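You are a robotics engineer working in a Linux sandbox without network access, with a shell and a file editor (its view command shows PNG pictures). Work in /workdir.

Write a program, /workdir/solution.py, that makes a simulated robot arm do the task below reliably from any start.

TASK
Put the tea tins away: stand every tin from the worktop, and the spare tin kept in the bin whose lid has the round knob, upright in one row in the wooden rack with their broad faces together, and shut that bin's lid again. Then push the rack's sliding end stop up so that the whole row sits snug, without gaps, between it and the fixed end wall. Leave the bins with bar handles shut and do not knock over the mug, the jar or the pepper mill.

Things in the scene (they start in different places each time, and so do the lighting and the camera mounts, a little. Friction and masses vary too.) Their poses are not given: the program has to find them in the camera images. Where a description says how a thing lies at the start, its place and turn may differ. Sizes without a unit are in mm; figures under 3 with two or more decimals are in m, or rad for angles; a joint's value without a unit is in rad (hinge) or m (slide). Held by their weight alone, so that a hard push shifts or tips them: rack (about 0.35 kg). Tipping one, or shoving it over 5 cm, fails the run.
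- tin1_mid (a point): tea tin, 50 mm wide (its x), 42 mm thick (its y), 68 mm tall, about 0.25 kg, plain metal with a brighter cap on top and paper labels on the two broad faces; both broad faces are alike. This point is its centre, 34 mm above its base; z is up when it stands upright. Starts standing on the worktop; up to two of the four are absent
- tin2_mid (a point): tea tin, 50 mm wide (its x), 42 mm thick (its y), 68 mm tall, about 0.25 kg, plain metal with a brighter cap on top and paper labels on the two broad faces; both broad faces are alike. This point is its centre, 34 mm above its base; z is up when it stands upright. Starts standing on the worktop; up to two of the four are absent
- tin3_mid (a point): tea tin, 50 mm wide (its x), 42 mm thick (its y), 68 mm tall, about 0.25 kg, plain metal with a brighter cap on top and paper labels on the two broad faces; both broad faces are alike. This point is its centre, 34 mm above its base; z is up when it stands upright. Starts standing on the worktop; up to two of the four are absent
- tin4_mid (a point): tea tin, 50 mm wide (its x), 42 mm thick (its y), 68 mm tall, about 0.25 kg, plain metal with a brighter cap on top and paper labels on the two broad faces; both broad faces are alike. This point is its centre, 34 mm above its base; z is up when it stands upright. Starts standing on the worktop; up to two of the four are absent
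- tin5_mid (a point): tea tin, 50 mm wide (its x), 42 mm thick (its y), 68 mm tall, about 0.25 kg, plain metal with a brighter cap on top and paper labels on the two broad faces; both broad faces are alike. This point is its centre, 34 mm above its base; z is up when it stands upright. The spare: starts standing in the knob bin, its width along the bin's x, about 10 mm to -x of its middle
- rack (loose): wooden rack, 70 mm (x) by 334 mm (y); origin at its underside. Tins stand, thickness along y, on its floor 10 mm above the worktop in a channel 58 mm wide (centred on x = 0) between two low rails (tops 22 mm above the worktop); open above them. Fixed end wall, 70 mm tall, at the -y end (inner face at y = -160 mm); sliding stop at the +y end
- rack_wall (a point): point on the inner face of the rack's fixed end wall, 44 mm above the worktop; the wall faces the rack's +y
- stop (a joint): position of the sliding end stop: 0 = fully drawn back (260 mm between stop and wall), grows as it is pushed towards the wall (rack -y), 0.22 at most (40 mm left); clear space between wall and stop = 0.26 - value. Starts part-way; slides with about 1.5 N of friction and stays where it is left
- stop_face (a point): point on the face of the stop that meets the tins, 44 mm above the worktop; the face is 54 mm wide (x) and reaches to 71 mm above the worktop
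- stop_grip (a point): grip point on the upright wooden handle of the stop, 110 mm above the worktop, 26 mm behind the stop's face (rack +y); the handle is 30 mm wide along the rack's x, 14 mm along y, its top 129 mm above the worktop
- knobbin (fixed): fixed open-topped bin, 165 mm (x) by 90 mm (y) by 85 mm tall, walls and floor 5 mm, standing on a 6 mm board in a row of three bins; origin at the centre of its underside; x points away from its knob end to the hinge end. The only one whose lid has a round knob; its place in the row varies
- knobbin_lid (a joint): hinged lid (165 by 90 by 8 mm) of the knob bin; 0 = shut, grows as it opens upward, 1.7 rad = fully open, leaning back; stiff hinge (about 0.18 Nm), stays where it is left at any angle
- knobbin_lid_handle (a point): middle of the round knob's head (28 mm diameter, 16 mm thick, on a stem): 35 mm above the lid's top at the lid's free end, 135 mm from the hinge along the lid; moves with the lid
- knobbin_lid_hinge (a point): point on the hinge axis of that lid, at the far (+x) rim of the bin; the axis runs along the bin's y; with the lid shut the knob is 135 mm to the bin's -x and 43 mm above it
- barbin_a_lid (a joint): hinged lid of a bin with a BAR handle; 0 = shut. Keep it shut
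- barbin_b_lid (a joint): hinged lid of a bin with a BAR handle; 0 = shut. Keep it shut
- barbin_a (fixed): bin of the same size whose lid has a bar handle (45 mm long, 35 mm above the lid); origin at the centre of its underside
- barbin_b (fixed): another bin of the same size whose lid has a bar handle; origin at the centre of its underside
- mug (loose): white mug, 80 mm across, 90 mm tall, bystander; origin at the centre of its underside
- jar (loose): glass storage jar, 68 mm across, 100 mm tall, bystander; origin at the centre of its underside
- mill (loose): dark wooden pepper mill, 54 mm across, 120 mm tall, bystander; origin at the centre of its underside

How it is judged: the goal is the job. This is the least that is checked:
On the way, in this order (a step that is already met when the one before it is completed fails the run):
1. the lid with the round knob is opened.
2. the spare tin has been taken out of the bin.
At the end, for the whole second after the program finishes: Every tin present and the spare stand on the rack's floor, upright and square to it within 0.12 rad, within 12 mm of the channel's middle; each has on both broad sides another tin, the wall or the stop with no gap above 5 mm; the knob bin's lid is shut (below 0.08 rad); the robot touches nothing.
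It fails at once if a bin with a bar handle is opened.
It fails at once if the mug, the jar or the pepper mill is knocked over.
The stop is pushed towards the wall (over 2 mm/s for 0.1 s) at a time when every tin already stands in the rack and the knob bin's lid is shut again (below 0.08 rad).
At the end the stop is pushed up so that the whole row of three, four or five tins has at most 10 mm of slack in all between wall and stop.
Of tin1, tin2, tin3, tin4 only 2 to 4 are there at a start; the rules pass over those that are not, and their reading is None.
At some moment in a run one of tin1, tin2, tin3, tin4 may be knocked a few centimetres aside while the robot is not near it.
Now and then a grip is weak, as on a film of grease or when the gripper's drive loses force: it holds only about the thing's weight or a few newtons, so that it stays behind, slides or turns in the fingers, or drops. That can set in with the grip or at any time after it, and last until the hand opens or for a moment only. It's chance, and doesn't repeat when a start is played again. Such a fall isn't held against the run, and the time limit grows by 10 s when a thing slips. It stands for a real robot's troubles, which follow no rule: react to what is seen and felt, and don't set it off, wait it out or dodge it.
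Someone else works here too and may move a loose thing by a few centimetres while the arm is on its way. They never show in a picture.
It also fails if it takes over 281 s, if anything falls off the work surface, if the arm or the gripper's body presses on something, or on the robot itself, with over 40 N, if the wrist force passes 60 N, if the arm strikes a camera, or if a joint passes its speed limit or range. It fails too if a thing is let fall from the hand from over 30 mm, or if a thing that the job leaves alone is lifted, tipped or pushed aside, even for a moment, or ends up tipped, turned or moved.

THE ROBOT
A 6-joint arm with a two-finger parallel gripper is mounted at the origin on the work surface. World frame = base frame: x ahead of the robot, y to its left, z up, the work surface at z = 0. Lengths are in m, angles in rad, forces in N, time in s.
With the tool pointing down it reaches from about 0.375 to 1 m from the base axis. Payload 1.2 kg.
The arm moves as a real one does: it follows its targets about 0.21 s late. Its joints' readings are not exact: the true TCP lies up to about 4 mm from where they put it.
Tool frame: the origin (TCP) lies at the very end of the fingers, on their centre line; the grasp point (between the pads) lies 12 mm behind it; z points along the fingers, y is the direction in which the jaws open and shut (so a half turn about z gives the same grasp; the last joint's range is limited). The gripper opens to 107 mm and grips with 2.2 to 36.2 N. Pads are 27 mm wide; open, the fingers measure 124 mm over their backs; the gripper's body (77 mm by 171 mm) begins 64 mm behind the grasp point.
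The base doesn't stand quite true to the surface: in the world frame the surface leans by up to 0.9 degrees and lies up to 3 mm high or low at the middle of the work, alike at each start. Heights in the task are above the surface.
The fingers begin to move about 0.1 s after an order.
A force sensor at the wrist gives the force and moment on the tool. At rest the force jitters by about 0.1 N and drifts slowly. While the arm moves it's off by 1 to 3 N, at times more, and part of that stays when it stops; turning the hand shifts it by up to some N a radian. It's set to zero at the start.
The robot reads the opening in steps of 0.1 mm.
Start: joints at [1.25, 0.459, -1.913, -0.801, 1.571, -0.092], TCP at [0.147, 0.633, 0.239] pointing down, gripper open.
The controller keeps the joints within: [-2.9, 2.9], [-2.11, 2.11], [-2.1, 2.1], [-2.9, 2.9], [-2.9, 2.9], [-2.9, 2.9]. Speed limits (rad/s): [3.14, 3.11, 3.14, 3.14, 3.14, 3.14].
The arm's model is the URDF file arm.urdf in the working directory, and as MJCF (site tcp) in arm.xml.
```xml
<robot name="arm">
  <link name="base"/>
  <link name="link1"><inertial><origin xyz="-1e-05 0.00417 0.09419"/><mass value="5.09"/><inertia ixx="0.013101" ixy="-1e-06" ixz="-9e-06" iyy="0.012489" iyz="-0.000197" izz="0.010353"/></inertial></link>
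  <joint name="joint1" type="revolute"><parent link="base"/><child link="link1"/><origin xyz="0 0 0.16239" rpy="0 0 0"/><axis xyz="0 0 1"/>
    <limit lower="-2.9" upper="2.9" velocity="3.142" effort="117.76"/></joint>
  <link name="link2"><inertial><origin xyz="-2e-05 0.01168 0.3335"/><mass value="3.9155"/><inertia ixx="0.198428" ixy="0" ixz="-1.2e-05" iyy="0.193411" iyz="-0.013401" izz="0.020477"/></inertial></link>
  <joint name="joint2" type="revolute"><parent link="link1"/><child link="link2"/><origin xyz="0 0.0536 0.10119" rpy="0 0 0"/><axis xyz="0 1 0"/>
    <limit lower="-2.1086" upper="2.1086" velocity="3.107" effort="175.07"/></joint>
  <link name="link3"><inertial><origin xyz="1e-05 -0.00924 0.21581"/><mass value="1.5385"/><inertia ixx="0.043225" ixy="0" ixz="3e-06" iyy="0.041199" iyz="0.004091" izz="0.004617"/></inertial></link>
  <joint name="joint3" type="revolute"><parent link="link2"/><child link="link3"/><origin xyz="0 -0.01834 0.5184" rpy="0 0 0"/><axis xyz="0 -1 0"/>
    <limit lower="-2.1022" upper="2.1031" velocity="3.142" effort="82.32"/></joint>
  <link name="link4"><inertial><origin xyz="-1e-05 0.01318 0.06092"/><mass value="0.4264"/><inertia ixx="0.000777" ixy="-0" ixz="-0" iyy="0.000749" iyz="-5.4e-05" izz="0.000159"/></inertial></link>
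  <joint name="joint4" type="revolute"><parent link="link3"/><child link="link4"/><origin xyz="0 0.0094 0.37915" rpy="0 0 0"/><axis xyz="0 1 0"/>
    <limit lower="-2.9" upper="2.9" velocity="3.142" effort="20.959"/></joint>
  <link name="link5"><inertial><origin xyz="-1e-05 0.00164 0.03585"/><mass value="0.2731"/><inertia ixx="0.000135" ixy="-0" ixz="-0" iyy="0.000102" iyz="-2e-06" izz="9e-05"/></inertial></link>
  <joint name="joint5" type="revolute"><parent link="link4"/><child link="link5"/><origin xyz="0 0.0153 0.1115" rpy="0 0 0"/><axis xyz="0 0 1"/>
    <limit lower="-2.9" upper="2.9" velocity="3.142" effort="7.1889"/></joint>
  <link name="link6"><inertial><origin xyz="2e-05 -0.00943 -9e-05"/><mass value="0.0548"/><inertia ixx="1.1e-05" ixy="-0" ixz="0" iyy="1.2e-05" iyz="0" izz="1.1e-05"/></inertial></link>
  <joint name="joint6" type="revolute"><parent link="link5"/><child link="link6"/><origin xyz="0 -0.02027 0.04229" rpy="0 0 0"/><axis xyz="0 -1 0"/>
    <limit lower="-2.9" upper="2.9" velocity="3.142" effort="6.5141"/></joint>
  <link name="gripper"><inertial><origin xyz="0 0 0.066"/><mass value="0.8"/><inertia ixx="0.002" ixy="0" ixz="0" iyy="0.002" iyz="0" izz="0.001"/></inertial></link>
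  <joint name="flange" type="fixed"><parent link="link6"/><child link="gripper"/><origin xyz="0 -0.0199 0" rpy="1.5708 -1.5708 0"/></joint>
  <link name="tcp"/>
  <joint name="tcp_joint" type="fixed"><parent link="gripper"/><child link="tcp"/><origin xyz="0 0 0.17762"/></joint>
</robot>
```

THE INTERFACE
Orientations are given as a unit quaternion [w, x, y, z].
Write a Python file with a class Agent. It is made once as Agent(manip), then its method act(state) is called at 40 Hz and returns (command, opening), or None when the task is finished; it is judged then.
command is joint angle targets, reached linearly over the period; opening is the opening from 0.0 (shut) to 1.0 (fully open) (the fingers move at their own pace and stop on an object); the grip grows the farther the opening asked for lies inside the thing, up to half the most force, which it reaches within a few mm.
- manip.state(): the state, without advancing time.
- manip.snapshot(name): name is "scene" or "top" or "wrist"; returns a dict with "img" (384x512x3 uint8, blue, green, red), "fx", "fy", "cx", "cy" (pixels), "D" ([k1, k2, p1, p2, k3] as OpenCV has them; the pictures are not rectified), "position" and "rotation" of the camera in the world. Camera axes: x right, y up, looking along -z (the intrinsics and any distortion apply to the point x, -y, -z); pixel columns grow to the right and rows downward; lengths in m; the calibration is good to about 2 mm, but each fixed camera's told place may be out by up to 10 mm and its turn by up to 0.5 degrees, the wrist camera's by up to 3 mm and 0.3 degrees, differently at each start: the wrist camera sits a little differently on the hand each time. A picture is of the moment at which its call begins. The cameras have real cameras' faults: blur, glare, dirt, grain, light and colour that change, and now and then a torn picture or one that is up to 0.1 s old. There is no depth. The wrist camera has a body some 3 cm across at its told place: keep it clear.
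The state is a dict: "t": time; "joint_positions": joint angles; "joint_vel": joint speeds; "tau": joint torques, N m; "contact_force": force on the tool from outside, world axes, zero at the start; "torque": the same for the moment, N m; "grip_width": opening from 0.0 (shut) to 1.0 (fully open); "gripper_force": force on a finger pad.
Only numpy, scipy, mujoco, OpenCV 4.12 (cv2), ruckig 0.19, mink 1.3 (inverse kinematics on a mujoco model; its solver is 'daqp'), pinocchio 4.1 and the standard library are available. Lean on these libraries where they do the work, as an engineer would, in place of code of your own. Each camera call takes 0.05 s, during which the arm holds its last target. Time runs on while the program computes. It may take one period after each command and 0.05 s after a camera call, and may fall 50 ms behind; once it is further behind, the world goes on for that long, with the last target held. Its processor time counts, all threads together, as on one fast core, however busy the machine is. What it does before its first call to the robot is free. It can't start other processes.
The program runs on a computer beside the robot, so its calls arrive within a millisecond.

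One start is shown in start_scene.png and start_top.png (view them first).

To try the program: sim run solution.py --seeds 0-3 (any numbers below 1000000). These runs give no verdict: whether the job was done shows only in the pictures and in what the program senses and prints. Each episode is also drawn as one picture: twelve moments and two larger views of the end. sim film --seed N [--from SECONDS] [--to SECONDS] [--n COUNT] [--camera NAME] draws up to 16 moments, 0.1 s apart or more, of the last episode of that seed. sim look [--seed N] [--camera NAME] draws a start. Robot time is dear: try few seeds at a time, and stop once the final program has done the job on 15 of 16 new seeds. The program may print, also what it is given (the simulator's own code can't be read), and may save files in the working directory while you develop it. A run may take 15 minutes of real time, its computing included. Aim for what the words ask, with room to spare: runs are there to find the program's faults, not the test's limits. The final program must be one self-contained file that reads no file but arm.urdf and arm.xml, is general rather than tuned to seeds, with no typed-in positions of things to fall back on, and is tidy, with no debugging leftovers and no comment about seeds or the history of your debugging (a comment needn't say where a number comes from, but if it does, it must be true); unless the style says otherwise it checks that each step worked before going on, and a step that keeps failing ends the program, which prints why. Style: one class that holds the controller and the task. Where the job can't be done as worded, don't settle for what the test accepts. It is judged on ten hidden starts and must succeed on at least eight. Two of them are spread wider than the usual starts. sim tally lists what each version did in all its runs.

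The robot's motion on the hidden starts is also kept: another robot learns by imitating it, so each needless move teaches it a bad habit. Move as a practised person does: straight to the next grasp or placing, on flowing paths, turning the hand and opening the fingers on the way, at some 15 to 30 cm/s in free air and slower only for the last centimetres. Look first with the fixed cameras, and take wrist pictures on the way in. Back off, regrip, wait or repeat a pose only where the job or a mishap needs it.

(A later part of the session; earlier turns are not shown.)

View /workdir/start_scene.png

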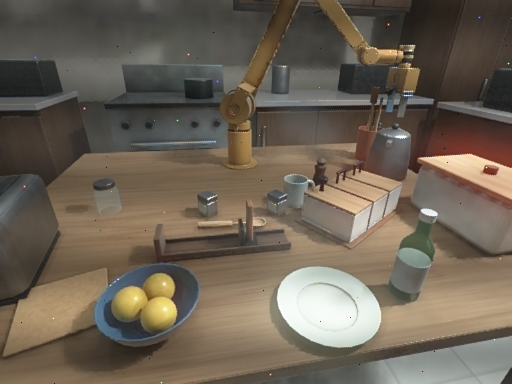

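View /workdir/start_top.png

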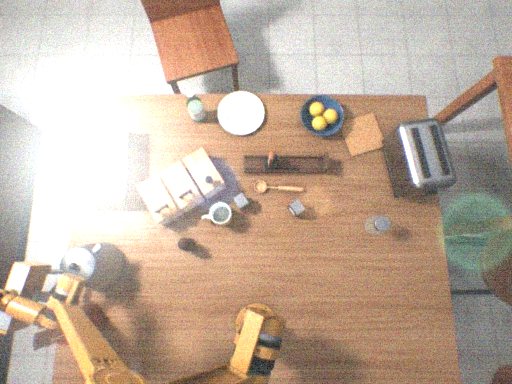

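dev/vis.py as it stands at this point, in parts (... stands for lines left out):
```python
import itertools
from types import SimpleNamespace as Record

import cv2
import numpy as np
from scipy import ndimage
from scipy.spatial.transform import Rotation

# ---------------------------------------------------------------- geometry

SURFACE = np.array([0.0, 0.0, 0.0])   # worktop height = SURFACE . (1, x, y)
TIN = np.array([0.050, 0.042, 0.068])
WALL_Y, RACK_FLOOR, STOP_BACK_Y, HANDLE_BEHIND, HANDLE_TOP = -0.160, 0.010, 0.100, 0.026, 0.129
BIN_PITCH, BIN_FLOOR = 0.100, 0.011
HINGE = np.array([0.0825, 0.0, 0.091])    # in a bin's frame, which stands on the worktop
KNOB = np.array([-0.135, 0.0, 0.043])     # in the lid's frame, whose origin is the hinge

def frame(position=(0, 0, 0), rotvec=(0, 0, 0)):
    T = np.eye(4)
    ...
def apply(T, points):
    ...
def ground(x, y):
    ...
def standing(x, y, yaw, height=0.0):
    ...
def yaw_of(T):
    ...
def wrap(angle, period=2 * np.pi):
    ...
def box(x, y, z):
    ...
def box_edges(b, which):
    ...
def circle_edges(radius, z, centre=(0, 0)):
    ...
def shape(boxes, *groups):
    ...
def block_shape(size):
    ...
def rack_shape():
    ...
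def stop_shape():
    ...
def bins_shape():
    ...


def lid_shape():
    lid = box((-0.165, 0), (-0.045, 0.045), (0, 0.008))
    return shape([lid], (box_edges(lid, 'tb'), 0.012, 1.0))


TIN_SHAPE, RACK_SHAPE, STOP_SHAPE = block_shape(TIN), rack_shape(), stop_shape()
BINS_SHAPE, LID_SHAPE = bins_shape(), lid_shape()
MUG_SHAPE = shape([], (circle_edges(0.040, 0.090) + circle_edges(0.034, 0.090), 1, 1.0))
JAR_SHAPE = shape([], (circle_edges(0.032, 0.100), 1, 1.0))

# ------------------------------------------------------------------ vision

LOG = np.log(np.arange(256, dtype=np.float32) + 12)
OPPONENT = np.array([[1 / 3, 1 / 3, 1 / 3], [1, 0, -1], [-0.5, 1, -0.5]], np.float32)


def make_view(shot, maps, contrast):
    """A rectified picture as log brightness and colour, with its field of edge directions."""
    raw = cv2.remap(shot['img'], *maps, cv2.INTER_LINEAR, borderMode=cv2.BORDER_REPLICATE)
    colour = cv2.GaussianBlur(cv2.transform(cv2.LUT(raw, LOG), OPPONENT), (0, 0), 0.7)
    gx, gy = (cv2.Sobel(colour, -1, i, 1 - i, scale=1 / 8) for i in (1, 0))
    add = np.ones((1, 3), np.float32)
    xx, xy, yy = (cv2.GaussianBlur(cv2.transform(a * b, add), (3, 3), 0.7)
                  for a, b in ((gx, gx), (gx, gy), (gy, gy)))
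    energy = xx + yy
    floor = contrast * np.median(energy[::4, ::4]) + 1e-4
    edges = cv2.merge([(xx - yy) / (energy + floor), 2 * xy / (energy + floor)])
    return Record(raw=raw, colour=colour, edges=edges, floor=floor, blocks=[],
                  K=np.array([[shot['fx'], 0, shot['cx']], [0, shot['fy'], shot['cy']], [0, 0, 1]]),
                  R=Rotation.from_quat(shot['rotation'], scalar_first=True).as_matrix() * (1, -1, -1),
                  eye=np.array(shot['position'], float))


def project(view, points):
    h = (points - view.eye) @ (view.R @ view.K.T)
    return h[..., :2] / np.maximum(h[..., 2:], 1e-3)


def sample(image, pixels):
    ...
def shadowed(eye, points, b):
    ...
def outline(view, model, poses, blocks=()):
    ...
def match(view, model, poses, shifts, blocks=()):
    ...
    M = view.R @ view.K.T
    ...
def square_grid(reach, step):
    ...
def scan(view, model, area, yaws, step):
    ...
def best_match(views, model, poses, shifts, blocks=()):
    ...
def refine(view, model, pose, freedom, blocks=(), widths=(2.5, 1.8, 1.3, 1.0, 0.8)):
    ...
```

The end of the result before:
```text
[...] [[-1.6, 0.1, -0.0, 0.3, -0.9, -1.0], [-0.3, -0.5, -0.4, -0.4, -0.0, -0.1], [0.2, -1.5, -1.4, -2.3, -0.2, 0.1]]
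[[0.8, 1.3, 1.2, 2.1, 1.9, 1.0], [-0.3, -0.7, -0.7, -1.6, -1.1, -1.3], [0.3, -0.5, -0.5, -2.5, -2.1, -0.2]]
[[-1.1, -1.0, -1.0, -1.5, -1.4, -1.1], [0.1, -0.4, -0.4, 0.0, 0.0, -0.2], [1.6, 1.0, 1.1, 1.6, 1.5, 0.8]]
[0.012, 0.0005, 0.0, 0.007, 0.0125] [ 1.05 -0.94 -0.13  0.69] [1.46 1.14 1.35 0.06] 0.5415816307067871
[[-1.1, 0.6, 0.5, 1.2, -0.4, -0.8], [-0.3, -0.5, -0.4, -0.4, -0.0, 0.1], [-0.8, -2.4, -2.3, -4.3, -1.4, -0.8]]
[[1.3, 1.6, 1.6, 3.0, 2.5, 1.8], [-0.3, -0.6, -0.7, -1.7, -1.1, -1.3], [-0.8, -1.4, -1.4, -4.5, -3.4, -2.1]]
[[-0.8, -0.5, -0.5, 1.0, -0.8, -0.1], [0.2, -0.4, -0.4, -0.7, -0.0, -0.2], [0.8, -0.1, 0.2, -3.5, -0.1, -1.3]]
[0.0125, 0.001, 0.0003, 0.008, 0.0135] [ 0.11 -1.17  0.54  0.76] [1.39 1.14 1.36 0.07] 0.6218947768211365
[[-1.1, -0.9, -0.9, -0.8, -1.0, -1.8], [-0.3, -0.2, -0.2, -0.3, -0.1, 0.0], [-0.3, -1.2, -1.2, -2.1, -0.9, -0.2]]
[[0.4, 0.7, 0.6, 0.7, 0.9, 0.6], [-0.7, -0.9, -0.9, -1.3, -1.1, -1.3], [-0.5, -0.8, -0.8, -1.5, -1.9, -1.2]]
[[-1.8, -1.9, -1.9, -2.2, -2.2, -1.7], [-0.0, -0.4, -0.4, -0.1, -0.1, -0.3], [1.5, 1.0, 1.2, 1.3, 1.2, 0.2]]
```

```bash
cd /workdir; python - <<'E'
s=open('dev/vis.py').read()
s=s.replace("import cv2\nimport numpy as np\n","import cv2\nimport mink\nimport mujoco\nimport numpy as np\n")
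s=s.replace("SURFACE = np.array([0.0, 0.0, 0.0])","SURFACE = np.array([0.0, 0.0, 0.0])")
s=s.replace('''TIN_SHAPE, RACK''','''def finger_shape(gap):
    """Outline of the fingers as the wrist camera sees them, in the tool frame."""
    sides, tips = [], []
    for s in (-1, 1):
        pad, back = s * (gap / 2 + 0.0003), s * (gap / 2 + 0.008)
        sides += [((0.0135, back, -0.04), (0.0135, back, 0)), ((-0.0125, pad, -0.04), (-0.0125, pad, -0.001)),
                  ((-0.0125, pad, -0.001), (0.0125, pad, -0.001))]
        tips += [((0.0135, back, 0), (0.0135, s * (gap / 2 + 0.003), 0))]
    return shape([], (sides, 0.003, 1.0), (tips, 0.001, 1.0))


def assembly(parts):
    """One model from (model, pose) parts that stand square to its axes."""
    return Record(boxes=[b + T[:3, 3] for model, T in parts for b in model.boxes],
                  points=np.vstack([apply(T, model.points) for model, T in parts]),
                  tangents=np.vstack([model.tangents @ T[:3, :3].T for model, T in parts]),
                  weights=np.hstack([model.weights for model, _ in parts]))


TIN_SHAPE, RACK''')
a=s.index('def make_view'); b=s.index('def project')
s=s[:a]+'''def make_view(picture, K, R, eye, blocks=()):
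    """A rectified picture as log brightness and colour, with its field of edge directions."""
    colour = cv2.GaussianBlur(cv2.transform(cv2.LUT(picture, LOG), OPPONENT), (0, 0), 0.7)
    gx, gy = (cv2.Sobel(colour, -1, i, 1 - i, scale=1 / 8) for i in (1, 0))
    add = np.ones((1, 3), np.float32)
    xx, xy, yy = (cv2.GaussianBlur(cv2.transform(a * b, add), (3, 3), 0.7)
                  for a, b in ((gx, gx), (gx, gy), (gy, gy)))
    energy = xx + yy
    floor = 4 * float(np.median(energy[::4, ::4])) + 1e-4
    edges = cv2.merge([(xx - yy) / (energy + floor), 2 * xy / (energy + floor)])
    return Record(raw=picture, colour=colour, edges=edges, floor=floor, K=K, R=R, eye=eye, blocks=blocks)


def halved(view):
    return make_view(cv2.pyrDown(view.raw), view.K * [[0.5], [0.5], [1]], view.R, view.eye, view.blocks)


def greyness(view):
    """0 on the wood around, 1 where the picture has no colour."""
    blue = view.colour[..., 1]
    small = cv2.resize(blue, None, fx=0.125, fy=0.125, interpolation=cv2.INTER_AREA)
    wood = cv2.resize(ndimage.percentile_filter(small, 30, 9), blue.shape[::-1])
    return np.clip((cv2.GaussianBlur(blue, (0, 0), 1) - wood) / np.maximum(-wood, 0.15), 0, 1)


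def exposure_trust(view):
    """1 where the picture is well exposed, near 0 where it is washed out."""
    washed = (view.raw.min(-1) > 235).astype(np.float32)
    return np.clip(1.6 - 2 * cv2.blur(washed, (31, 31)), 0.05, 1)


'''+s[b:]
s+='''

def fit_score(view, model, pose, blocks=()):
    return float(match(view, model, [pose], np.zeros((1, 3)), blocks)[0, 0])
'''
open('dev/part1.py','w').write(s)
E
cat > dev/part2.py <<'E'


# ------------------------------------------------------------------ motion
# A hand pose is [x, y, z, yaw, tilt about x, tilt about y]; untilted, the fingers point straight down.

PERIOD, LAG, RAMP = 0.025, 0.21, 0.45
CRUISE, CLIMB, SINK, CREEP, TURN_RATE = 0.26, 0.20, 0.10, 0.035, 1.3
FULL_GAP, FINGER, PAD_HALF, BODY_ABOVE = 0.107, 0.0085, 0.0135, 0.076
BODY = box((-0.0385, 0.0385), (-0.0855, 0.0855), (-0.15, -BODY_ABOVE))
UP = np.array([0, 0, 1.0, 0, 0, 0])


def hand_frame(pose):
    return frame(pose[:3], (*pose[4:], 0)) @ frame(rotvec=(0, 0, pose[3])) @ np.diag([1.0, -1, -1, 1])


def progress(t, duration):
    """Share of a stroke done after t: steady speed between two smooth ramps."""
    ramp = min(RAMP, duration / 2)

    def run_up(t):
        u = np.clip(t / ramp, 0, 1)
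        return ramp * (u ** 3 - u ** 4 / 2) + np.maximum(t - ramp, 0)
    return (run_up(t) - run_up(t - duration + ramp)) / (duration - ramp)


def stroke_time(change, speed):
    steady = max(np.linalg.norm(change[:3]) / speed, np.abs(change[3:]).max() / TURN_RATE)
    return steady + min(RAMP, 0.2 + steady)


class Agent:
    def __init__(self, manip):
        self.manip = manip
        self.model = mujoco.MjModel.from_xml_path('arm.xml')
        self.data = mujoco.MjData(self.model)
        # Inside these ranges the wrist stays folded inward; near full reach the hand leans instead.
        self.model.jnt_range[2:] = [(-2.07, -0.25), (0.5, 2.86), (-2.86, -0.3), (-2.86, 2.86)]
        self.arm = mink.Configuration(self.model)
        self.reach_task = mink.FrameTask('tcp', 'site', position_cost=1.0, orientation_cost=0.03)
        self.limits = [mink.ConfigurationLimit(self.model)]
        self.rectifiers = {}
        self.camera_shift = {'top': np.zeros(3), 'scene': np.zeros(3), 'wrist': np.zeros(3)}

        self.state, self.now = None, 0.0
        self.joints, self.fold = None, None
        self.origin, self.strokes = None, []
        self.gap = FULL_GAP
        self.gripped = None       # width of what the fingers should be holding
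        self.held = None          # pose of the held tin in the tool frame

        self.rack = self.bins = self.bin = None
        self.stop_y, self.lid_angle = 0.0, 0.0
        self.bystanders, self.tins, self.row = [], [], []
        self.task = self.put_tins_away()

    def act(self, state):
        self.state = state
        self.now += min(max(state['t'] - self.now, PERIOD), 0.1) if self.strokes or self.fold else state['t'] - self.now
        try:
            if self.gripped and self.width() < self.gripped - 0.005:
                self.gripped = None
                self.task.throw(InterruptedError('it slipped from the fingers'))
            else:
                next(self.task)
        except StopIteration:
            return None
        except RuntimeError as why:
            print(f'Giving up: {why}')
            return None
        return self.joint_targets(), float(np.clip(self.gap / FULL_GAP, 0, 1))

    # ---- controller: the hand's path is a sum of overlapping strokes

    def tool(self, joints=None):
        self.data.qpos[:] = self.state['joint_positions'] if joints is None else joints
        mujoco.mj_kinematics(self.model, self.data)
        T = frame(self.data.site_xpos[0])
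        T[:3, :3] = self.data.site_xmat[0].reshape(3, 3)
        return T

    def width(self):
        return self.state['grip_width'] * FULL_GAP

    def solve(self, pose, joints, steps):
        self.arm.update(joints)
        self.reach_task.set_target(mink.SE3.from_matrix(hand_frame(pose)))
        for _ in range(steps):
            velocity = mink.solve_ik(self.arm, [self.reach_task], 1.0, 'daqp', damping=1e-6, limits=self.limits)
            self.arm.integrate_inplace(velocity, 1.0)
        return self.arm.q.copy()

    def solve_afresh(self, pose):
        bearing = np.arctan2(pose[1], pose[0]) - 0.1
        guess = [bearing, 0.9, -1.3, 2.5, -np.pi / 2, np.clip(bearing - pose[3] - np.pi, -2.8, 2.8)]
        return self.solve(pose, np.array(guess), 10)

    def joint_targets(self):
        if self.origin is None:
            self.joints = self.state['joint_positions'] if self.joints is None else self.joints
            return self.joints
        for stroke in [s for s in self.strokes if s.start + s.duration <= self.now]:
            self.origin = self.origin + stroke.path(1.0)
        self.strokes = [s for s in self.strokes if s.start + s.duration > self.now]
        self.joints = self.solve(self.pose_at(self.now), self.joints, 2)
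        if self.fold and self.now < self.fold.start + self.fold.duration:
            return self.joints + self.fold.path(progress(self.now - self.fold.start, self.fold.duration))
        self.fold = None
        return self.joints

    def pose_at(self, t):
        return self.origin + sum(s.path(progress(min(t - s.start, s.duration), s.duration)) for s in self.strokes)

    def goal(self):
        return self.pose_at(np.inf)

    def time_left(self):
        return max([0.0] + [s.start + s.duration - self.now for s in self.strokes + [self.fold] if s])

    def add_stroke(self, path, duration, delay=0.0):
        self.strokes.append(Record(path=path, duration=duration, start=self.now + max(delay, 0.0)))

    def shift(self, change, speed, overlap=np.inf):
        """Add a straight stroke, beginning `overlap` before the planned motion ends (at once by default)."""
        self.add_stroke(lambda u: change * u, stroke_time(change, speed), self.time_left() - overlap)

    def move(self, pose, speed, overlap=np.inf):
        self.shift(pose - self.goal(), speed, overlap)

    def halt(self, ago=0.0):
        """Drop the planned motion and stay where it was `ago` seconds back."""
        self.origin, self.strokes = self.pose_at(self.now - ago), []

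    def pause(self, duration):
        end = self.now + duration
        while self.now < end:
            yield

    def arrive(self, settle=LAG):
        yield from self.pause(self.time_left() + settle)

    def press(self, direction, limit, settle=LAG):
        """Finish the planned motion, unless a force along `direction` grows by `limit`; True if it does."""
        end = self.now + self.time_left() + settle
        free = self.state['contact_force'] @ direction
        while self.now < end:
            yield
            if self.state['contact_force'] @ direction - free > limit:
                self.halt()
                self.origin[:3] = self.tool()[:3, 3]
                return True
        return False

    def fold_wrist(self, pose):
        """Swing to a first pose while folding the wrist inward, which the near side of the worktop needs."""
        start = self.joints
        self.origin, self.joints = pose, self.solve_afresh(pose)
        offset, arch = start - self.joints, np.array([0, -0.2, 0, 0, 0, 0])
        self.fold = Record(start=self.now, duration=3.6, path=lambda u: offset * (1 - u) + arch * np.sin(np.pi * u))

    def travel(self, pose, below=0.0):
        """Rise, cross and sink to a pose in one arch, over all that stands on the way."""
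        start = self.goal()
        across = (pose - start) * (1 - UP)
        shares = np.linspace(0, 1, 41)
        track = start[:2] + shares[:, None] * across[:2]
        needed = np.zeros(len(shares))
        for centre, radius, top in self.skyline():
            near = np.linalg.norm(track - centre[:2], axis=1) < radius + 0.05
            needed[near] = np.maximum(needed[near], top + below + 0.014 + ground(*centre[:2]))
        needed[-1] = min(needed[-1], pose[2])
        peak = max(needed.max(), start[2], pose[2])
        up, down = UP * (peak - start[2]), UP * (pose[2] - peak)
        t_up, t_across, t_down = stroke_time(up, CLIMB), stroke_time(across, CRUISE), stroke_time(down, CLIMB)
        t = np.linspace(0, t_across, 60)
        done = progress(t, t_across)
        floor = np.where(done * np.linalg.norm(across[:2]) < 5e-4, 0, np.interp(done, shares, needed)) - 0.003
        delays = np.arange(0, t_up + t_across + 0.05, 0.05)
        first = next(d for d in delays if (start[2] + up[2] * progress(t + d, t_up) >= floor).all())
        last = next((d for d in delays if d >= t_across - t_down
                     and (peak + down[2] * progress(t - d, t_down) >= floor).all()), t_across)
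        wait = self.time_left() - RAMP
        for change, duration, delay in ((up, t_up, 0), (across, t_across, first), (down, t_down, first + last)):
            self.add_stroke(lambda u, change=change: change * u, duration, max(wait, 0) + delay)

    def grip(self, width, squeeze):
        """Close on a thing of the given width; True if that is what the fingers found."""
        self.gap = width - squeeze
        yield from self.pause(0.2)
        for _ in range(40):
            before = self.width()
            yield from self.pause(0.04)
            if abs(self.width() - before) < 3e-4:
                break
        if abs(self.width() - width) < 0.003 and self.state['gripper_force'] > 1.0:
            self.gripped = self.width()
        return self.gripped is not None

    def release(self, gap):
        self.gripped = self.held = None
        self.gap = gap
        yield from self.pause(0.2)

    # ---- looking

    def look(self, name, count=1):
        state = self.manip.state()
        shots = [self.manip.snapshot(name) for _ in range(count)]
        shot = shots[0]
        K = np.array([[shot['fx'], 0, shot['cx']], [0, shot['fy'], shot['cy']], [0, 0, 1]])
        if name not in self.rectifiers:
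            self.rectifiers[name] = cv2.initUndistortRectifyMap(
                K, np.array(shot['D'], float), None, K, shot['img'].shape[1::-1], cv2.CV_16SC2)
        picture = np.median([s['img'] for s in shots], 0).astype(np.uint8) if count > 1 else shot['img']
        picture = cv2.remap(picture, *self.rectifiers[name], cv2.INTER_LINEAR, borderMode=cv2.BORDER_REPLICATE)
        R = Rotation.from_quat(shot['rotation'], scalar_first=True).as_matrix() * (1, -1, -1)
        view = make_view(picture, K, R, shot['position'] + self.camera_shift[name])
        view.tool = self.tool(state['joint_positions'])
        if name == 'wrist':
            half = state['grip_width'] * FULL_GAP / 2
            parts = [box((-0.016, 0.016), y, (-0.08, 0.002)) for y in ((half - 0.002, half + 0.011), (-half - 0.011, 0.002 - half))]
            parts += [box((-0.06, 0.009), (-0.1, 0.1), (-0.085, -BODY_ABOVE))]
            parts += [box((-0.02, 0.018), y, (-0.08, -0.068)) for y in ((half - 0.002, half + 0.05), (-half - 0.05, 0.002 - half))]
            view.eye = shot['position'] + view.tool[:3, :3] @ self.camera_shift[name]
            view.blocks = [(view.tool, b) for b in parts]
            view.coarse = halved(view)
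        return view

    def calibrate_wrist_camera(self):
        """Find where the camera sits on the hand, from where it sees the fingers."""
        fingers, found = finger_shape(self.width()), []
        shifts = np.array(list(itertools.product(np.arange(-0.005, 0.0051, 0.0008), repeat=3)))
        for _ in range(3):
            view = self.look('wrist')
            view.blocks = []
            T, _ = best_match([view], fingers, [view.tool], shifts)
            T = refine(view, fingers, T, (0.003, 0.003, 0.003, 0, 0, 0), widths=(1.2, 1.0, 0.8))
            found.append((np.linalg.inv(view.tool) @ T)[:3, 3])
            yield
        self.camera_shift['wrist'] = -np.median(found, 0)

    def find_fixture(self, views, model, area, yaws, name):
        """Pose of a large thing as each fixed camera sees it."""
        step, total = 0.008, 0
        for view in views:
            total = total + ndimage.maximum_filter((yield from scan(view, model, area, yaws, step)), (1, 4, 4))
        k, i, j = np.unravel_index(total.argmax(), total.shape)
        if total[k, i, j] < 0.6:
            raise RuntimeError(f'cannot find the {name}')
        poses = [standing(area[0][0] + i * step, area[1][0] + j * step, yaws[k] + a) for a in np.arange(-3, 4) * 0.02]
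        return [refine(view, model, best_match([view], model, poses, square_grid(0.024, 0.003))[0],
                       (0.01, 0.01, 0, 0, 0, 0.05)) for view in views]

    def survey(self):
        """First look with the fixed cameras: bins and knob, rack and stop."""
        views = [self.look(name, 3) for name in ('top', 'scene')]
        mean = lambda poses: standing(*np.mean([T[:2, 3] for T in poses], 0), np.mean([yaw_of(T) for T in poses]))
        seen = yield from self.find_fixture(views, BINS_SHAPE, ((0.28, 0.77), (0.05, 0.55)),
                                            np.arange(-0.5, 1.3, 0.05), 'bins')
        self.bins = mean(seen)
        self.choose_bin(sum(knob_votes(view, T) for view, T in zip(views, seen)))
        self.fold_wrist(self.knob_pose(0.0) + 0.10 * UP)
        seen = yield from self.find_fixture(views, RACK_SHAPE, ((0.40, 0.78), (-0.35, 0.14)),
                                            np.arange(-0.6, 0.61, 0.05), 'rack')
        self.rack = mean(seen)
        ys = np.arange(-0.12, 0.104, 0.002)
        scores = sum(match(view, STOP_SHAPE, [T], ys[:, None] * T[:3, 1])[0] for view, T in zip(views, seen))
        self.stop_y = ys[scores.argmax()]
        for name, view, T in zip(('top', 'scene'), views, seen):
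            self.camera_shift[name] = self.rack[:3, 3] - T[:3, 3]
            view.eye = view.eye + self.camera_shift[name]
        yield from self.find_loose_things(views)

    def choose_bin(self, votes):
        self.bin = self.bins @ frame((0, (votes.argmax() - 1) * BIN_PITCH, 0))

    def find_loose_things(self, views):
        """Mug, jar and the tins on the worktop: their outline, and a grey top, in both fixed views."""
        area, step = ((0.20, 0.70), (-0.54, 0.29)), 0.004
        xs, ys = (np.arange(low, high, step) for low, high in area)
        X, Y = np.meshgrid(xs, ys, indexing='ij')
        spots = np.stack([X, Y, SURFACE[0] + SURFACE[1] * X + SURFACE[2] * Y], -1)
        free = np.ones(X.shape, bool)
        for T, half in ((self.rack, (0.05, 0.18)), (self.bins, (0.1, 0.16))):
            free &= (np.abs(apply(np.linalg.inv(T), spots))[..., :2] > half).any(-1)
        greys, trusts = [], []
        for view in views:
            greys.append(greyness(view))
            trusts.append(sample(exposure_trust(view), project(view, spots + (0, 0, 0.05))))
            yield

        def evidence(model, yaws, height):
            layers = []
            for view, grey in zip(views, greys):
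                edges = (yield from scan(view, model, area, yaws, step))[:, :len(xs), :len(ys)]
                top = ndimage.uniform_filter(sample(grey, project(view, spots + (0, 0, height))), 7)
                layers.append(np.array([cv2.dilate(e + 0.4 * top, np.ones((3, 3))) for e in edges]))
                yield
            return layers

        def strongest(layers):
            total = sum(layer * trust for layer, trust in zip(layers, trusts)) / sum(trusts) * free
            k, i, j = np.unravel_index(total.argmax(), total.shape)
            return k, spots[i, j], total[k, i, j]

        def explain(layers, centre, radius, height):
            """A thing that is found no longer counts as a tin at another place along the same sight line."""
            for view, layer in zip(views, layers):
                ray = spots + (0, 0, TIN[2]) - view.eye
                for z in np.linspace(0.03, height, 4):
                    crossing = view.eye[:2] + ray[..., :2] * (centre[2] + z - view.eye[2]) / ray[..., 2:]
                    behind = np.linalg.norm(crossing - centre[:2], axis=-1) < radius
                    layer[:, behind] = np.minimum(layer[:, behind], 0.5)

        self.bystanders = []
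        for model, radius, height in ((MUG_SHAPE, 0.040, 0.090), (JAR_SHAPE, 0.034, 0.100)):
            _, centre, _ = strongest((yield from evidence(model, [0.0], height)))
            self.bystanders.append((centre, radius, height))
            free &= np.linalg.norm(spots - centre, axis=-1) > radius + 0.018
        yaws = np.arange(12) * np.pi / 12
        layers = yield from evidence(TIN_SHAPE, yaws, TIN[2])
        for thing in self.bystanders:
            explain(layers, *thing)
            yield
        self.tins = []
        while len(self.tins) < 4:
            k, centre, score = strongest(layers)
            if score < (0.66 if len(self.tins) >= 2 else 0.5):
                break
            self.tins.append(Record(pose=standing(*centre[:2], yaws[k]), in_bin=False, score=score))
            free &= np.linalg.norm(spots - centre, axis=-1) > 0.042
            explain(layers, centre, 0.025, TIN[2])
            yield

    def skyline(self):
        """What the hand must pass over: (centre, radius, height)."""
        things = [(centre, radius + 0.04, top) for centre, radius, top in self.bystanders]
        things += [(tin.pose[:3, 3], 0.06, TIN[2]) for tin in self.tins]
        things += [(apply(self.rack, (0, y, 0)), 0.06, RACK_FLOOR + TIN[2]) for y in np.linspace(-0.16, 0.16, 7)]
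        things += [(apply(self.rack, (0, self.stop_y + HANDLE_BEHIND, 0)), 0.02, HANDLE_TOP)]
        things += [(self.bins[:3, 3], 0.24, 0.142)]
        if self.lid_angle > 0.1:
            edge = apply(self.lid_frame(self.lid_angle), (-0.165, 0, 0))
            things += [(edge, 0.07, edge[2] - BODY_ABOVE)]
        return things

    def home_in(self, observe, aim, final=True):
        """Take wrist pictures on the way in and steer by them, until two in a row agree close to the goal."""
        while self.time_left() > 0.5 and (self.fold and self.time_left() > 1.2 or np.linalg.norm(
                self.tool()[:2, 3] - self.goal()[:2]) > 0.07):
            yield
        seen = misses = 0
        for _ in range(16):
            found = yield from observe(self.look('wrist'))
            seen, misses = (seen + 1, 0) if found else (0, misses + (self.time_left() == 0))
            if misses >= 3:
                break
            if found:
                change = aim() - self.goal()
                steady = seen >= 2 and np.linalg.norm(change[:2]) < 0.002 and np.abs(change[3:]).max() < 0.04
                ready = steady and self.time_left() < RAMP + 0.15
                self.shift(change, 0.15)
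                if ready:
                    return True
            yield from self.pause(0.12)
        return False

    # ---- the lid

    def lid_frame(self, angle):
        return self.bin @ frame(HINGE, (0, angle, 0))

    def knob_pose(self, angle, lean=None):
        """Hand pose that holds the knob, jaws along the hinge so that the knob can turn between the pads."""
        lean = self.lid_limits()[1] * angle / self.lid_limits()[0] if lean is None else lean
        pose = np.r_[0, 0, 0, yaw_of(self.bin) - np.pi, -lean * self.bin[:2, 1]]
        pose[:3] = apply(self.lid_frame(angle), KNOB) + 0.017 * hand_frame(pose)[:3, 2]
        return pose

    def lid_limits(self):
        """Widest opening, and the hand's lean there, that the arm reaches with the fingers clear of the lid."""
        if self.lid_plan is None:
            for lean in np.arange(0.2, 0.62, 0.04):
                angle = min(1.66, 2.04 - lean)
                pose = self.knob_pose(angle, lean)
                pose[:3] -= 0.02 * hand_frame(pose)[:3, 2]
                self.lid_plan = angle, lean
                if np.abs(self.tool(self.solve_afresh(pose)) - hand_frame(pose))[:3, :3].max() < 0.01:
                    break
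        return self.lid_plan

    def see_bins(self, view):
        poses = [self.bins @ frame(rotvec=(0, 0, a)) for a in np.arange(-2, 3) * 0.02]
        T, _ = best_match([view.coarse], BINS_SHAPE, poses, square_grid(0.024, 0.002))
        yield
        T = refine(view, BINS_SHAPE, T, (0.005, 0.005, 0.005, 0, 0, 0.03))
        own = T @ np.linalg.inv(self.bins) @ self.lid_frame(0.0)
        own = refine(view, LID_SHAPE, own, (0.003, 0.003, 0.0005, 0, 0, 0.005))
        score = fit_score(view.coarse, BINS_SHAPE, T)
        self.note('bins', view, BINS_SHAPE, T, score)
        self.note('lid', view, LID_SHAPE, own, fit_score(view.coarse, LID_SHAPE, own))
        if score > 0.35:
            self.bins, self.bin = T, own @ frame(-HINGE)
        return score > 0.35

    def see_lid(self, view):
        angles = np.arange(0, 1.73, 0.01)
        scores = match(view.coarse, LID_SHAPE, [self.lid_frame(a) for a in angles], np.zeros((1, 3)))[:, 0]
        yield
        k = (scores - 0.1 * np.abs(angles - self.lid_angle)).argmax()
        T = refine(view, LID_SHAPE, self.lid_frame(angles[k]), (0.001, 0.001, 0.001, 0, 0.03, 0))
        self.note('lidangle %.2f' % angles[k], view, LID_SHAPE, T, scores[k])
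        if scores[k] > 0.35:
            local = np.linalg.inv(self.bin) @ T
            self.lid_angle = np.arctan2(local[0, 2], local[0, 0])
        return scores[k] > 0.35

    def swing_lid(self, shut):
        for _ in range(4):
            def back(distance):
                pose = self.knob_pose(self.lid_angle)
                pose[:3] -= distance * hand_frame(pose)[:3, 2]
                return pose
            self.gap = 0.05
            if not self.fold:
                self.travel(back(0.075))
            self.move(back(0.05), SINK, RAMP)
            observe = self.see_bins if self.lid_angle < 0.03 else self.see_lid
            if not (yield from self.home_in(observe, lambda: back(0.05))):
                continue
            self.move(back(0.0), SINK, RAMP)
            yield from self.arrive(0.12)
            start, end = self.lid_angle, 0.0 if shut else self.lid_limits()[0]
            try:
                if (yield from self.grip(0.028, 0.008)):
                    first = self.knob_pose(start)
                    self.add_stroke(lambda u: self.knob_pose(start + u * (end - start)) - first,
                                    abs(end - start) / 0.9 + RAMP)
                    yield from self.arrive(0.25)
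                    self.lid_angle = end
            except InterruptedError:
                self.halt(LAG)
            yield from self.release(0.05)
            self.move(back(0.05), CLIMB)
            if self.lid_angle == end:
                return
        raise RuntimeError('cannot move the lid')

    # ---- the tins

    def grasp_pose(self, tin):
        x, y, z = tin.pose[:3, 3]
        if tin.in_bin:
            yaw = yaw_of(self.bin) + wrap(yaw_of(tin.pose) - yaw_of(self.bin), np.pi) - np.pi / 2
            return np.r_[x, y, z + 0.047, yaw, -0.14 * self.bin[:2, 1]]
        highest = np.arctan2(y, x) - 0.6
        middle = min(self.goal()[3], highest - np.pi / 2)
        return np.r_[x, y, z + 0.044, middle + wrap(yaw_of(tin.pose) + np.pi / 2 - middle, np.pi), 0, 0]

    def see_tin(self, view, tin):
        blocks = []
        if tin.in_bin:
            walls = [box((-0.0825, 0.0825), y, (0, 0.091)) for y in ((-0.15, -0.04), (0.04, 0.15))]
            blocks = [(self.bin, b) for b in walls]
        shifts = square_grid(0.03 if tin.in_bin else 0.066, 0.003)
        for other in self.tins:
            if other is not tin:
                shifts = shifts[np.linalg.norm((tin.pose[:3, 3] + shifts - other.pose[:3, 3])[:, :2], axis=1) > 0.03]
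        best = None
        for turns in np.arange(32).reshape(2, -1) * np.pi / 32:
            found = best_match([view.coarse], TIN_SHAPE, [tin.pose @ frame(rotvec=(0, 0, a)) for a in turns], shifts, blocks)
            best = found if best is None or found[1] > best[1] else best
            yield
        fits = [refine(view, TIN_SHAPE, best[0] @ frame(rotvec=(0, 0, a)), (0.005, 0.005, 0.003, 0, 0, 0.1), blocks)
                for a in (0, np.pi / 2)]
        scores = [fit_score(view, TIN_SHAPE, T, blocks) for T in fits]
        T = fits[np.argmax(scores)]
        self.note('tin %.2f %.2f' % (best[1], min(scores)), view, TIN_SHAPE, T, max(scores))
        if best[1] > 0.4:
            tin.pose = T
        return best[1] > 0.4

    def pick(self, tin):
        self.gap = TIN[0] + 0.016
        gate = lambda: self.grasp_pose(tin) + (0.06 if tin.in_bin else 0.045) * UP
        self.travel(gate() + 0.05 * UP)
        self.move(gate(), SINK, RAMP)
        if not (yield from self.home_in(lambda view: self.see_tin(view, tin), gate)):
            return False
        self.move(self.grasp_pose(tin), SINK, RAMP)
        yield from self.arrive(0.12)
        if not (yield from self.grip(TIN[0], 0.012)):
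            yield from self.release(TIN[0] + 0.016)
            return False
        depth = self.tool()[2, 3] - tin.pose[2, 3]
        self.held = frame((0, 0, depth), (np.pi, 0, 0)) @ frame(rotvec=(0, 0, np.pi / 2))
        return True

    def see_held(self, view):
        poses = [view.tool @ self.held @ frame((0, 0, 0.055), (a, 0, 0)) @ frame((0, 0, -0.055))
                 for a in np.arange(-6, 7) * 0.06]
        shifts = np.array([(x, 0, z) for x in np.arange(-0.01, 0.0101, 0.0015)
                           for z in np.arange(-0.006, 0.024, 0.0015)]) @ view.tool[:3, :3].T
        T, score = best_match([view.coarse], TIN_SHAPE, poses, shifts)
        T = refine(view, TIN_SHAPE, T, (0.001, 0.003, 0.003, 0.05, 0, 0))
        self.note('held %s' % np.round((np.linalg.inv(view.tool) @ T)[:3, 3] * 1e3, 1) + ' tilt %.3f' % (np.linalg.inv(view.tool) @ T)[0, 2], view, TIN_SHAPE, T, score)

    def rack_model(self):
        return assembly([(RACK_SHAPE, frame()), (STOP_SHAPE, frame((0, self.stop_y, 0))),
                         *((TIN_SHAPE, T) for T in self.row)])

    def see_rack(self, view):
        blocks = [] if self.held is None else [(view.tool @ self.held, TIN_SHAPE.boxes[0] + [[-0.003], [0.003]])]
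        if self.held is not None:
            self.see_held(view)
            yield
        model = self.rack_model()
        pivot = frame(apply(np.linalg.inv(self.rack), view.eye) * (0, 1, 0))
        poses = [self.rack @ pivot @ frame(rotvec=(0, 0, a)) @ np.linalg.inv(pivot) for a in np.arange(-2, 3) * 0.02]
        T, score = best_match([view.coarse], model, poses, square_grid(0.018, 0.002), blocks)
        yield
        T = refine(view, model, T, (0.004, 0.004, 0.003, 0, 0, 0.02), blocks)
        self.note('rack', view, model, T, score, blocks)
        if score > 0.3:
            self.rack = T
        return score > 0.3

    def row_end(self):
        return self.row[-1][1, 3] + TIN[1] / 2 if self.row else WALL_Y

    def slot(self):
        return frame((0, self.row_end() + TIN[1] / 2 + 0.001, RACK_FLOOR))

    def place_pose(self, gap, height):
        T = self.rack @ frame((0, gap, height)) @ self.slot() @ np.linalg.inv(self.held)
        return np.r_[T[:3, 3], yaw_of(self.rack) - np.pi / 2, 0, 0]

    def place(self):
        gate = lambda: self.place_pose(0.004, 0.082)
        self.travel(gate() + 0.035 * UP, self.held[2, 3])
        self.move(gate(), SINK, RAMP)
        if not (yield from self.home_in(self.see_rack, gate)):
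            raise RuntimeError('cannot see the rack')
        self.move(self.place_pose(0.004, 0.018), SINK, RAMP)
        self.move(self.place_pose(0.0, -0.002), CREEP, RAMP)
        yield from self.pause(0.3)
        touched = yield from self.press(UP[:3], 3.5)
        base = np.linalg.inv(self.rack) @ self.tool() @ self.held
        print('placed', touched, np.round(base[:3, 3] * 1e3, 1), np.round(self.tool()[:3, 3], 4))
        self.row.append(frame((*base[:2, 3], RACK_FLOOR)))
        yield from self.release(TIN[0] + 0.016)
        self.shift(0.07 * UP, CLIMB)
        yield from self.pause(self.time_left() - RAMP)

    def stow(self, tin):
        for _ in range(4):
            try:
                if (yield from self.pick(tin)):
                    self.tins = [t for t in self.tins if t is not tin]
                    yield from self.place()
                    return
            except InterruptedError:
                raise RuntimeError('dropped')
        raise RuntimeError('cannot pick up a tin')

    # ---- the stop

    def see_stop(self, view):
        if not (yield from self.see_rack(view)):
            return False
        ys = np.arange(-0.02, 0.0201, 0.001)
        T, score = best_match([view.coarse], STOP_SHAPE, [self.rack @ frame((0, self.stop_y, 0))], ys[:, None] * self.rack[:3, 1])
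        T = refine(view, STOP_SHAPE, T, (0.001, 0.003, 0.001, 0, 0, 0))
        self.note('stop', view, STOP_SHAPE, T, score)
        if score > 0.25:
            self.stop_y = (np.linalg.inv(self.rack) @ T)[1, 3]
        return True

    def pusher_pose(self, stop_y, side, height=0.098):
        """Shut fingers touching the stop's handle, from the wall's side (-1) or from behind (+1)."""
        y = stop_y + HANDLE_BEHIND + side * (0.007 + PAD_HALF)
        return np.r_[apply(self.rack, (0, y, height)), yaw_of(self.rack) - np.pi / 2, 0, 0]

    def make_room(self):
        if self.stop_y - self.row_end() > TIN[1] + 0.011:
            return
        goal = min(self.row_end() + len(self.tins) * (TIN[1] + 0.0015) + 0.018, STOP_BACK_Y - 0.002)
        self.gap = 0.0
        self.travel(self.pusher_pose(self.stop_y - 0.012, -1) + 0.005 * UP)
        self.move(self.pusher_pose(goal, -1), 0.07, 0.2)
        yield from self.pause(0.5)
        print('draw', (yield from self.press(-self.rack[:3, 1], 8.0)))
        self.stop_y = goal
        self.shift(np.r_[-0.01 * self.rack[:3, 1], 0, 0, 0], SINK)

    def push_stop(self):
        self.gap = 0.0
        gate = lambda: self.pusher_pose(self.stop_y + 0.012, 1, HANDLE_TOP + 0.015)
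        self.travel(gate() + 0.02 * UP)
        self.move(gate(), SINK, RAMP)
        yield from self.home_in(self.see_stop, gate)
        self.move(self.pusher_pose(self.stop_y + 0.012, 1), SINK, RAMP)
        snug = WALL_Y + len(self.row) * TIN[1]
        self.move(self.pusher_pose(self.row_end() + 0.006, 1), 0.06, 0.2)
        self.move(self.pusher_pose(snug - 0.002, 1), 0.02, RAMP)
        yield from self.pause(0.5)
        print('push', (yield from self.press(self.rack[:3, 1], 10.0)))
        self.stop_y = snug
        self.shift(np.r_[0.012 * self.rack[:3, 1], 0, 0, 0], SINK)
        self.shift(0.07 * UP, CLIMB, 0.2)
        yield from self.arrive()
        yield from self.see_stop(self.look('wrist'))
        print('slack', self.stop_y - snug)

    def note(self, *a):
        pass

    def put_tins_away(self):
        self.lid_plan = None
        yield from self.calibrate_wrist_camera()
        yield from self.survey()
        yield from self.swing_lid(shut=False)
        spare = Record(pose=self.bin @ frame((-0.010, 0, BIN_FLOOR)), in_bin=True)
        yield from self.stow(spare)
        yield from self.swing_lid(shut=True)
        while self.tins:
            yield from self.make_room()
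            yield from self.stow(min(self.tins, key=lambda t: np.linalg.norm(t.pose[:2, 3] - self.goal()[:2])))
        yield from self.push_stop()
E
cat >> dev/part1.py <<'E'


def knob_votes(view, bins):
    """For each bin: how much darker its handle's middle is than the places where a bar would end."""
    middle = [(0, 0, 0), (0.008, 0, 0), (-0.008, 0, 0), (0, 0, -0.008), (0, 0, -0.022), (0, 0, 0.008)]
    ends = [(0, s * y, z) for s in (-1, 1) for y, z in ((0.019, 0), (0.023, 0), (0.018, -0.019))]
    handles = np.array([HINGE + KNOB + (0, y, 0) for y in (-BIN_PITCH, 0, BIN_PITCH)])[:, None]
    light = [sample(view.colour, project(view, apply(bins, handles + spots)))[..., 0].mean(1) for spots in (ends, middle)]
    return light[0] - light[1]
E
cat dev/part1.py dev/part2.py > solution.py
cat > dev/log.py <<'E'
import pickle,time
exec(open('/workdir/solution.py').read())
Base=Agent
class Agent(Base):
    def __init__(s,m):
        super().__init__(m); s.L=[]; s.N=[]; s.V=[]
    def look(s,name,count=1):
        v=super().look(name,count); v.id=len(s.V); s.V.append(dict(name=name,t=s.state['t'],raw=v.raw,K=v.K,R=v.R,eye=v.eye,blocks=v.blocks,tool=v.tool)); return v
    def note(s,name,view,model,T,score,blocks=()):
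        s.N.append((s.state['t'],name,view.id,vars(model),T,float(score),blocks))
    def act(s,st):
        t0=time.process_time()
        try: r=super().act(st)
        except Exception:
            import traceback; print(traceback.format_exc()); r=None
        s.L.append((st,r,time.process_time()-t0,s.tool()))
        if r is None: pickle.dump((s.L,s.N,s.V),open('/workdir/data/run_tmp.pkl','wb'))
        return r
E
cat > dev/r.sh <<'E'
for s in "$@"; do rm -f data/run_tmp.pkl; sim run dev/log.py --seeds $s; mv data/run_tmp.pkl data/run_$s.pkl; done
E
cat > dev/off.py <<'E'
# offline: start survey on the captured pictures
import sys,pickle,time; sys.path.insert(0,'.');sys.path.insert(0,'dev')
from solution import *
class M:
    def __init__(s,d): s.d=d; s.i=0
    def state(s): return s.d['st']
    def snapshot(s,n): s.i+=1; return s.d[n][s.i%len(s.d[n])]
for sd in range(int(sys.argv[1]),int(sys.argv[2])):
    d=pickle.load(open(f'data/cap_{sd}.pkl','rb')); a=Agent(M(d)); a.lid_plan=None
    def g():
        yield from a.calibrate_wrist_camera(); yield from a.survey()
    a.task=g(); t=0; C=[]; low=9;tf=None;sp=0;pp=None
    while True:
        t0=time.process_time(); r=a.act(dict(d['st'],t=t)); C.append(time.process_time()-t0); t+=.025
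        if r is None: break
        if a.fold and tf is None: tf=t; f=a.fold; q1=a.joints
    P=np.array([apply(a.tool(q1+f.path(u)),np.array([(0,.06,0),(0,-.06,0)]+list(itertools.product(*BODY.T)))) for u in np.linspace(0,1,30)])
    print(sd,len(a.tins),[round(float(x.score),2) for x in a.tins],'plan',np.round(a.lid_plan,2),'t',round(tf,2),round(t,2),'cpu',round(sum(C),2),round(max(C),3),'low',P[...,2].min(1)[::4].round(2),'r',np.round(np.linalg.norm((a.rack@a.slot())[:2,3]),3))
E
export OMP_NUM_THREADS=1 OPENBLAS_NUM_THREADS=1 OPENCV_FOR_THREADS_NUM=1; python dev/off.py 0 48
```

```text
0 2 [0.97, 0.89] plan [1.66 0.24] t 0.55 10.3 cpu 1.84 0.064 low [0.24 0.24 0.3  0.35 0.35 0.29 0.23 0.21] r 0.647
1 4 [1.02, 0.99, 0.98, 0.97] plan [1.66 0.24] t 0.55 10.35 cpu 1.85 0.068 low [0.24 0.24 0.3  0.35 0.36 0.3  0.23 0.21] r 0.708
2 2 [0.92, 0.89] plan [1.66 0.24] t 0.55 10.3 cpu 1.82 0.07 low [0.24 0.24 0.29 0.34 0.37 0.31 0.24 0.21] r 0.7
3 4 [0.93, 0.92, 0.9, 0.87] plan [1.66 0.2 ] t 0.55 10.35 cpu 1.83 0.066 low [0.24 0.24 0.29 0.34 0.36 0.29 0.23 0.21] r 0.655
4 3 [0.99, 0.96, 0.95] plan [1.66 0.2 ] t 0.55 10.33 cpu 1.83 0.061 low [0.24 0.24 0.29 0.33 0.36 0.32 0.25 0.21] r 0.665
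5 4 [0.89, 0.89, 0.87, 0.87] plan [1.66 0.2 ] t 0.55 10.35 cpu 1.83 0.068 low [0.24 0.24 0.29 0.33 0.35 0.33 0.26 0.21] r 0.661
6 4 [1.05, 1.02, 1.01, 0.95] plan [1.66 0.2 ] t 0.55 10.35 cpu 1.82 0.07 low [0.24 0.24 0.29 0.34 0.36 0.3  0.24 0.21] r 0.635
7 3 [0.98, 0.96, 0.88] plan [1.66 0.2 ] t 0.55 10.33 cpu 1.8 0.067 low [0.24 0.24 0.29 0.34 0.36 0.3  0.24 0.21] r 0.676
8 3 [0.97, 0.97, 0.96] plan [1.66 0.24] t 0.55 10.33 cpu 1.81 0.062 low [0.24 0.24 0.29 0.33 0.36 0.33 0.26 0.21] r 0.672
9 3 [0.93, 0.86, 0.82] plan [1.66 0.2 ] t 0.55 10.33 cpu 1.8 0.069 low [0.24 0.24 0.3  0.34 0.36 0.3  0.23 0.21] r 0.713
10 4 [0.98, 0.97, 0.95, 0.93] plan [1.66 0.32] t 0.55 10.35 cpu 1.82 0.068 low [0.24 0.24 0.29 0.33 0.36 0.34 0.26 0.22] r 0.686
11 4 [0.99, 0.98, 0.9, 0.86] plan [1.66 0.2 ] t 0.55 10.35 cpu 1.81 0.06 low [0.24 0.24 0.29 0.34 0.37 0.3  0.24 0.21] r 0.683
12 4 [0.99, 0.96, 0.94, 0.92] plan [1.66 0.2 ] t 0.55 10.35 cpu 1.85 0.065 low [0.24 0.24 0.29 0.34 0.36 0.3  0.23 0.21] r 0.593
13 2 [0.96, 0.92] plan [1.66 0.32] t 0.55 10.3 cpu 1.84 0.071 low [0.24 0.24 0.3  0.36 0.36 0.3  0.23 0.21] r 0.702
14 4 [0.91, 0.91, 0.9, 0.88] plan [1.66 0.36] t 0.55 10.35 cpu 1.86 0.062 low [0.24 0.24 0.3  0.34 0.37 0.33 0.26 0.21] r 0.679
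15 3 [0.99, 0.98, 0.92] plan [1.66 0.32] t 0.55 10.33 cpu 1.86 0.067 low [0.24 0.24 0.3  0.36 0.36 0.3  0.23 0.21] r 0.672
16 4 [0.97, 0.97, 0.96, 0.93] plan [1.66 0.2 ] t 0.55 10.35 cpu 1.86 0.07 low [0.24 0.24 0.29 0.33 0.36 0.3  0.24 0.21] r 0.698
17 2 [0.95, 0.95] plan [1.66 0.2 ] t 0.55 10.3 cpu 1.83 0.065 low [0.24 0.24 0.29 0.34 0.36 0.3  0.24 0.21] r 0.656
18 3 [1.02, 1.01, 0.91] plan [1.66 0.2 ] t 0.55 10.33 cpu 1.83 0.062 low [0.24 0.24 0.29 0.34 0.36 0.3  0.24 0.21] r 0.705
19 4 [0.98, 0.94, 0.88, 0.83] plan [1.66 0.32] t 0.55 10.35 cpu 1.86 0.069 low [0.24 0.24 0.3  0.34 0.38 0.32 0.25 0.21] r 0.627
20 2 [0.99, 0.89] plan [1.66 0.2 ] t 0.55 10.3 cpu 1.87 0.069 low [0.24 0.24 0.29 0.34 0.35 0.29 0.23 0.21] r 0.637
21 2 [0.98, 0.92] plan [1.66 0.24] t 0.55 10.3 cpu 1.8 0.063 low [0.24 0.24 0.3  0.34 0.36 0.3  0.24 0.21] r 0.592
22 3 [0.99, 0.98, 0.82] plan [1.66 0.2 ] t 0.55 10.33 cpu 1.85 0.064 low [0.24 0.24 0.3  0.35 0.36 0.3  0.23 0.21] r 0.663
23 2 [0.98, 0.78] plan [1.66 0.32] t 0.55 10.3 cpu 1.82 0.067 low [0.24 0.24 0.29 0.34 0.37 0.32 0.25 0.21] r 0.65
24 4 [0.97, 0.94, 0.91, 0.87] plan [1.66 0.24] t 0.55 10.35 cpu 1.84 0.064 low [0.24 0.24 0.29 0.33 0.36 0.33 0.25 0.21] r 0.704
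25 4 [1.01, 0.97, 0.94, 0.93] plan [1.66 0.28] t 0.55 10.35 cpu 1.84 0.07 low [0.24 0.24 0.29 0.34 0.37 0.32 0.25 0.21] r 0.673
26 4 [1.07, 1.02, 1.02, 1.0] plan [1.66 0.28] t 0.55 10.35 cpu 1.83 0.063 low [0.24 0.24 0.3  0.34 0.37 0.3  0.24 0.21] r 0.643
27 2 [1.02, 0.98] plan [1.66 0.2 ] t 0.55 10.3 cpu 1.8 0.064 low [0.24 0.24 0.3  0.34 0.36 0.3  0.23 0.21] r 0.685
28 4 [0.99, 0.98, 0.94, 0.93] plan [1.66 0.32] t 0.55 10.35 cpu 1.84 0.068 low [0.24 0.24 0.3  0.34 0.38 0.31 0.25 0.21] r 0.644
29 4 [0.98, 0.97, 0.95, 0.94] plan [1.66 0.2 ] t 0.55 10.35 cpu 1.81 0.064 low [0.24 0.24 0.29 0.34 0.37 0.3  0.24 0.21] r 0.642
30 3 [0.94, 0.92, 0.84] plan [1.66 0.2 ] t 0.55 10.33 cpu 1.78 0.061 low [0.24 0.24 0.3  0.34 0.36 0.3  0.23 0.21] r 0.636
31 3 [1.0, 0.97, 0.82] plan [1.66 0.2 ] t 0.55 10.33 cpu 1.83 0.07 low [0.24 0.24 0.29 0.34 0.35 0.29 0.23 0.21] r 0.698
32 3 [1.01, 0.99, 0.98] plan [1.66 0.24] t 0.55 10.33 cpu 1.81 0.067 low [0.24 0.24 0.3  0.35 0.36 0.3  0.23 0.21] r 0.685
33 3 [1.07, 1.04, 0.95] plan [1.66 0.2 ] t 0.55 10.33 cpu 1.9 0.064 low [0.24 0.23 0.28 0.32 0.35 0.31 0.24 0.21] r 0.657
34 4 [0.9, 0.88, 0.85, 0.83] plan [1.66 0.24] t 0.55 10.35 cpu 1.9 0.07 low [0.24 0.24 0.29 0.34 0.37 0.31 0.24 0.21] r 0.668
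35 2 [1.06, 1.01] plan [1.66 0.24] t 0.55 10.3 cpu 1.87 0.063 low [0.24 0.24 0.3  0.34 0.37 0.31 0.24 0.21] r 0.7
36 3 [0.98, 0.96, 0.93] plan [1.66 0.24] t 0.55 10.33 cpu 1.88 0.067 low [0.24 0.24 0.3  0.35 0.36 0.3  0.24 0.21] r 0.683
37 2 [0.91, 0.75] plan [1.66 0.32] t 0.55 10.3 cpu 1.84 0.067 low [0.24 0.24 0.3  0.34 0.37 0.31 0.24 0.21] r 0.695
38 3 [1.01, 0.98, 0.97] plan [1.66 0.2 ] t 0.55 10.33 cpu 1.84 0.063 low [0.24 0.24 0.29 0.34 0.36 0.3  0.24 0.21] r 0.592
39 4 [1.01, 1.0, 0.93, 0.93] plan [1.66 0.2 ] t 0.55 10.35 cpu 1.84 0.068 low [0.24 0.24 0.29 0.34 0.36 0.29 0.23 0.21] r 0.648
40 2 [0.98, 0.95] plan [1.66 0.2 ] t 0.55 10.3 cpu 1.82 0.069 low [0.24 0.24 0.29 0.34 0.36 0.3  0.24 0.21] r 0.687
41 2 [0.98, 0.89] plan [1.66 0.2 ] t 0.55 10.3 cpu 1.79 0.064 low [0.24 0.24 0.3  0.35 0.35 0.29 0.23 0.21] r 0.663
42 4 [0.95, 0.94, 0.91, 0.9] plan [1.66 0.24] t 0.55 10.35 cpu 1.8 0.062 low [0.24 0.24 0.29 0.34 0.37 0.31 0.24 0.21] r 0.704
43 2 [1.03, 1.01] plan [1.66 0.2 ] t 0.55 10.3 cpu 1.8 0.059 low [0.24 0.24 0.29 0.34 0.36 0.29 0.23 0.21] r 0.658
44 2 [0.95, 0.93] plan [1.66 0.2 ] t 0.55 10.3 cpu 1.81 0.071 low [0.24 0.24 0.3  0.35 0.35 0.29 0.23 0.21] r 0.657
45 3 [0.95, 0.89, 0.74] plan [1.66 0.28] t 0.55 10.33 cpu 1.82 0.068 low [0.24 0.24 0.3  0.34 0.37 0.31 0.24 0.21] r 0.696
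46 4 [1.01, 0.97, 0.95, 0.79] plan [1.66 0.28] t 0.55 10.35 cpu 1.83 0.061 low [0.24 0.24 0.3  0.34 0.37 0.31 0.24 0.21] r 0.697
47 3 [0.94, 0.93, 0.9] plan [1.66 0.28] t 0.55 10.33 cpu 1.85 0.064 low [0.24 0.24 0.3  0.34 0.37 0.31 0.24 0.21] r 0.714
```

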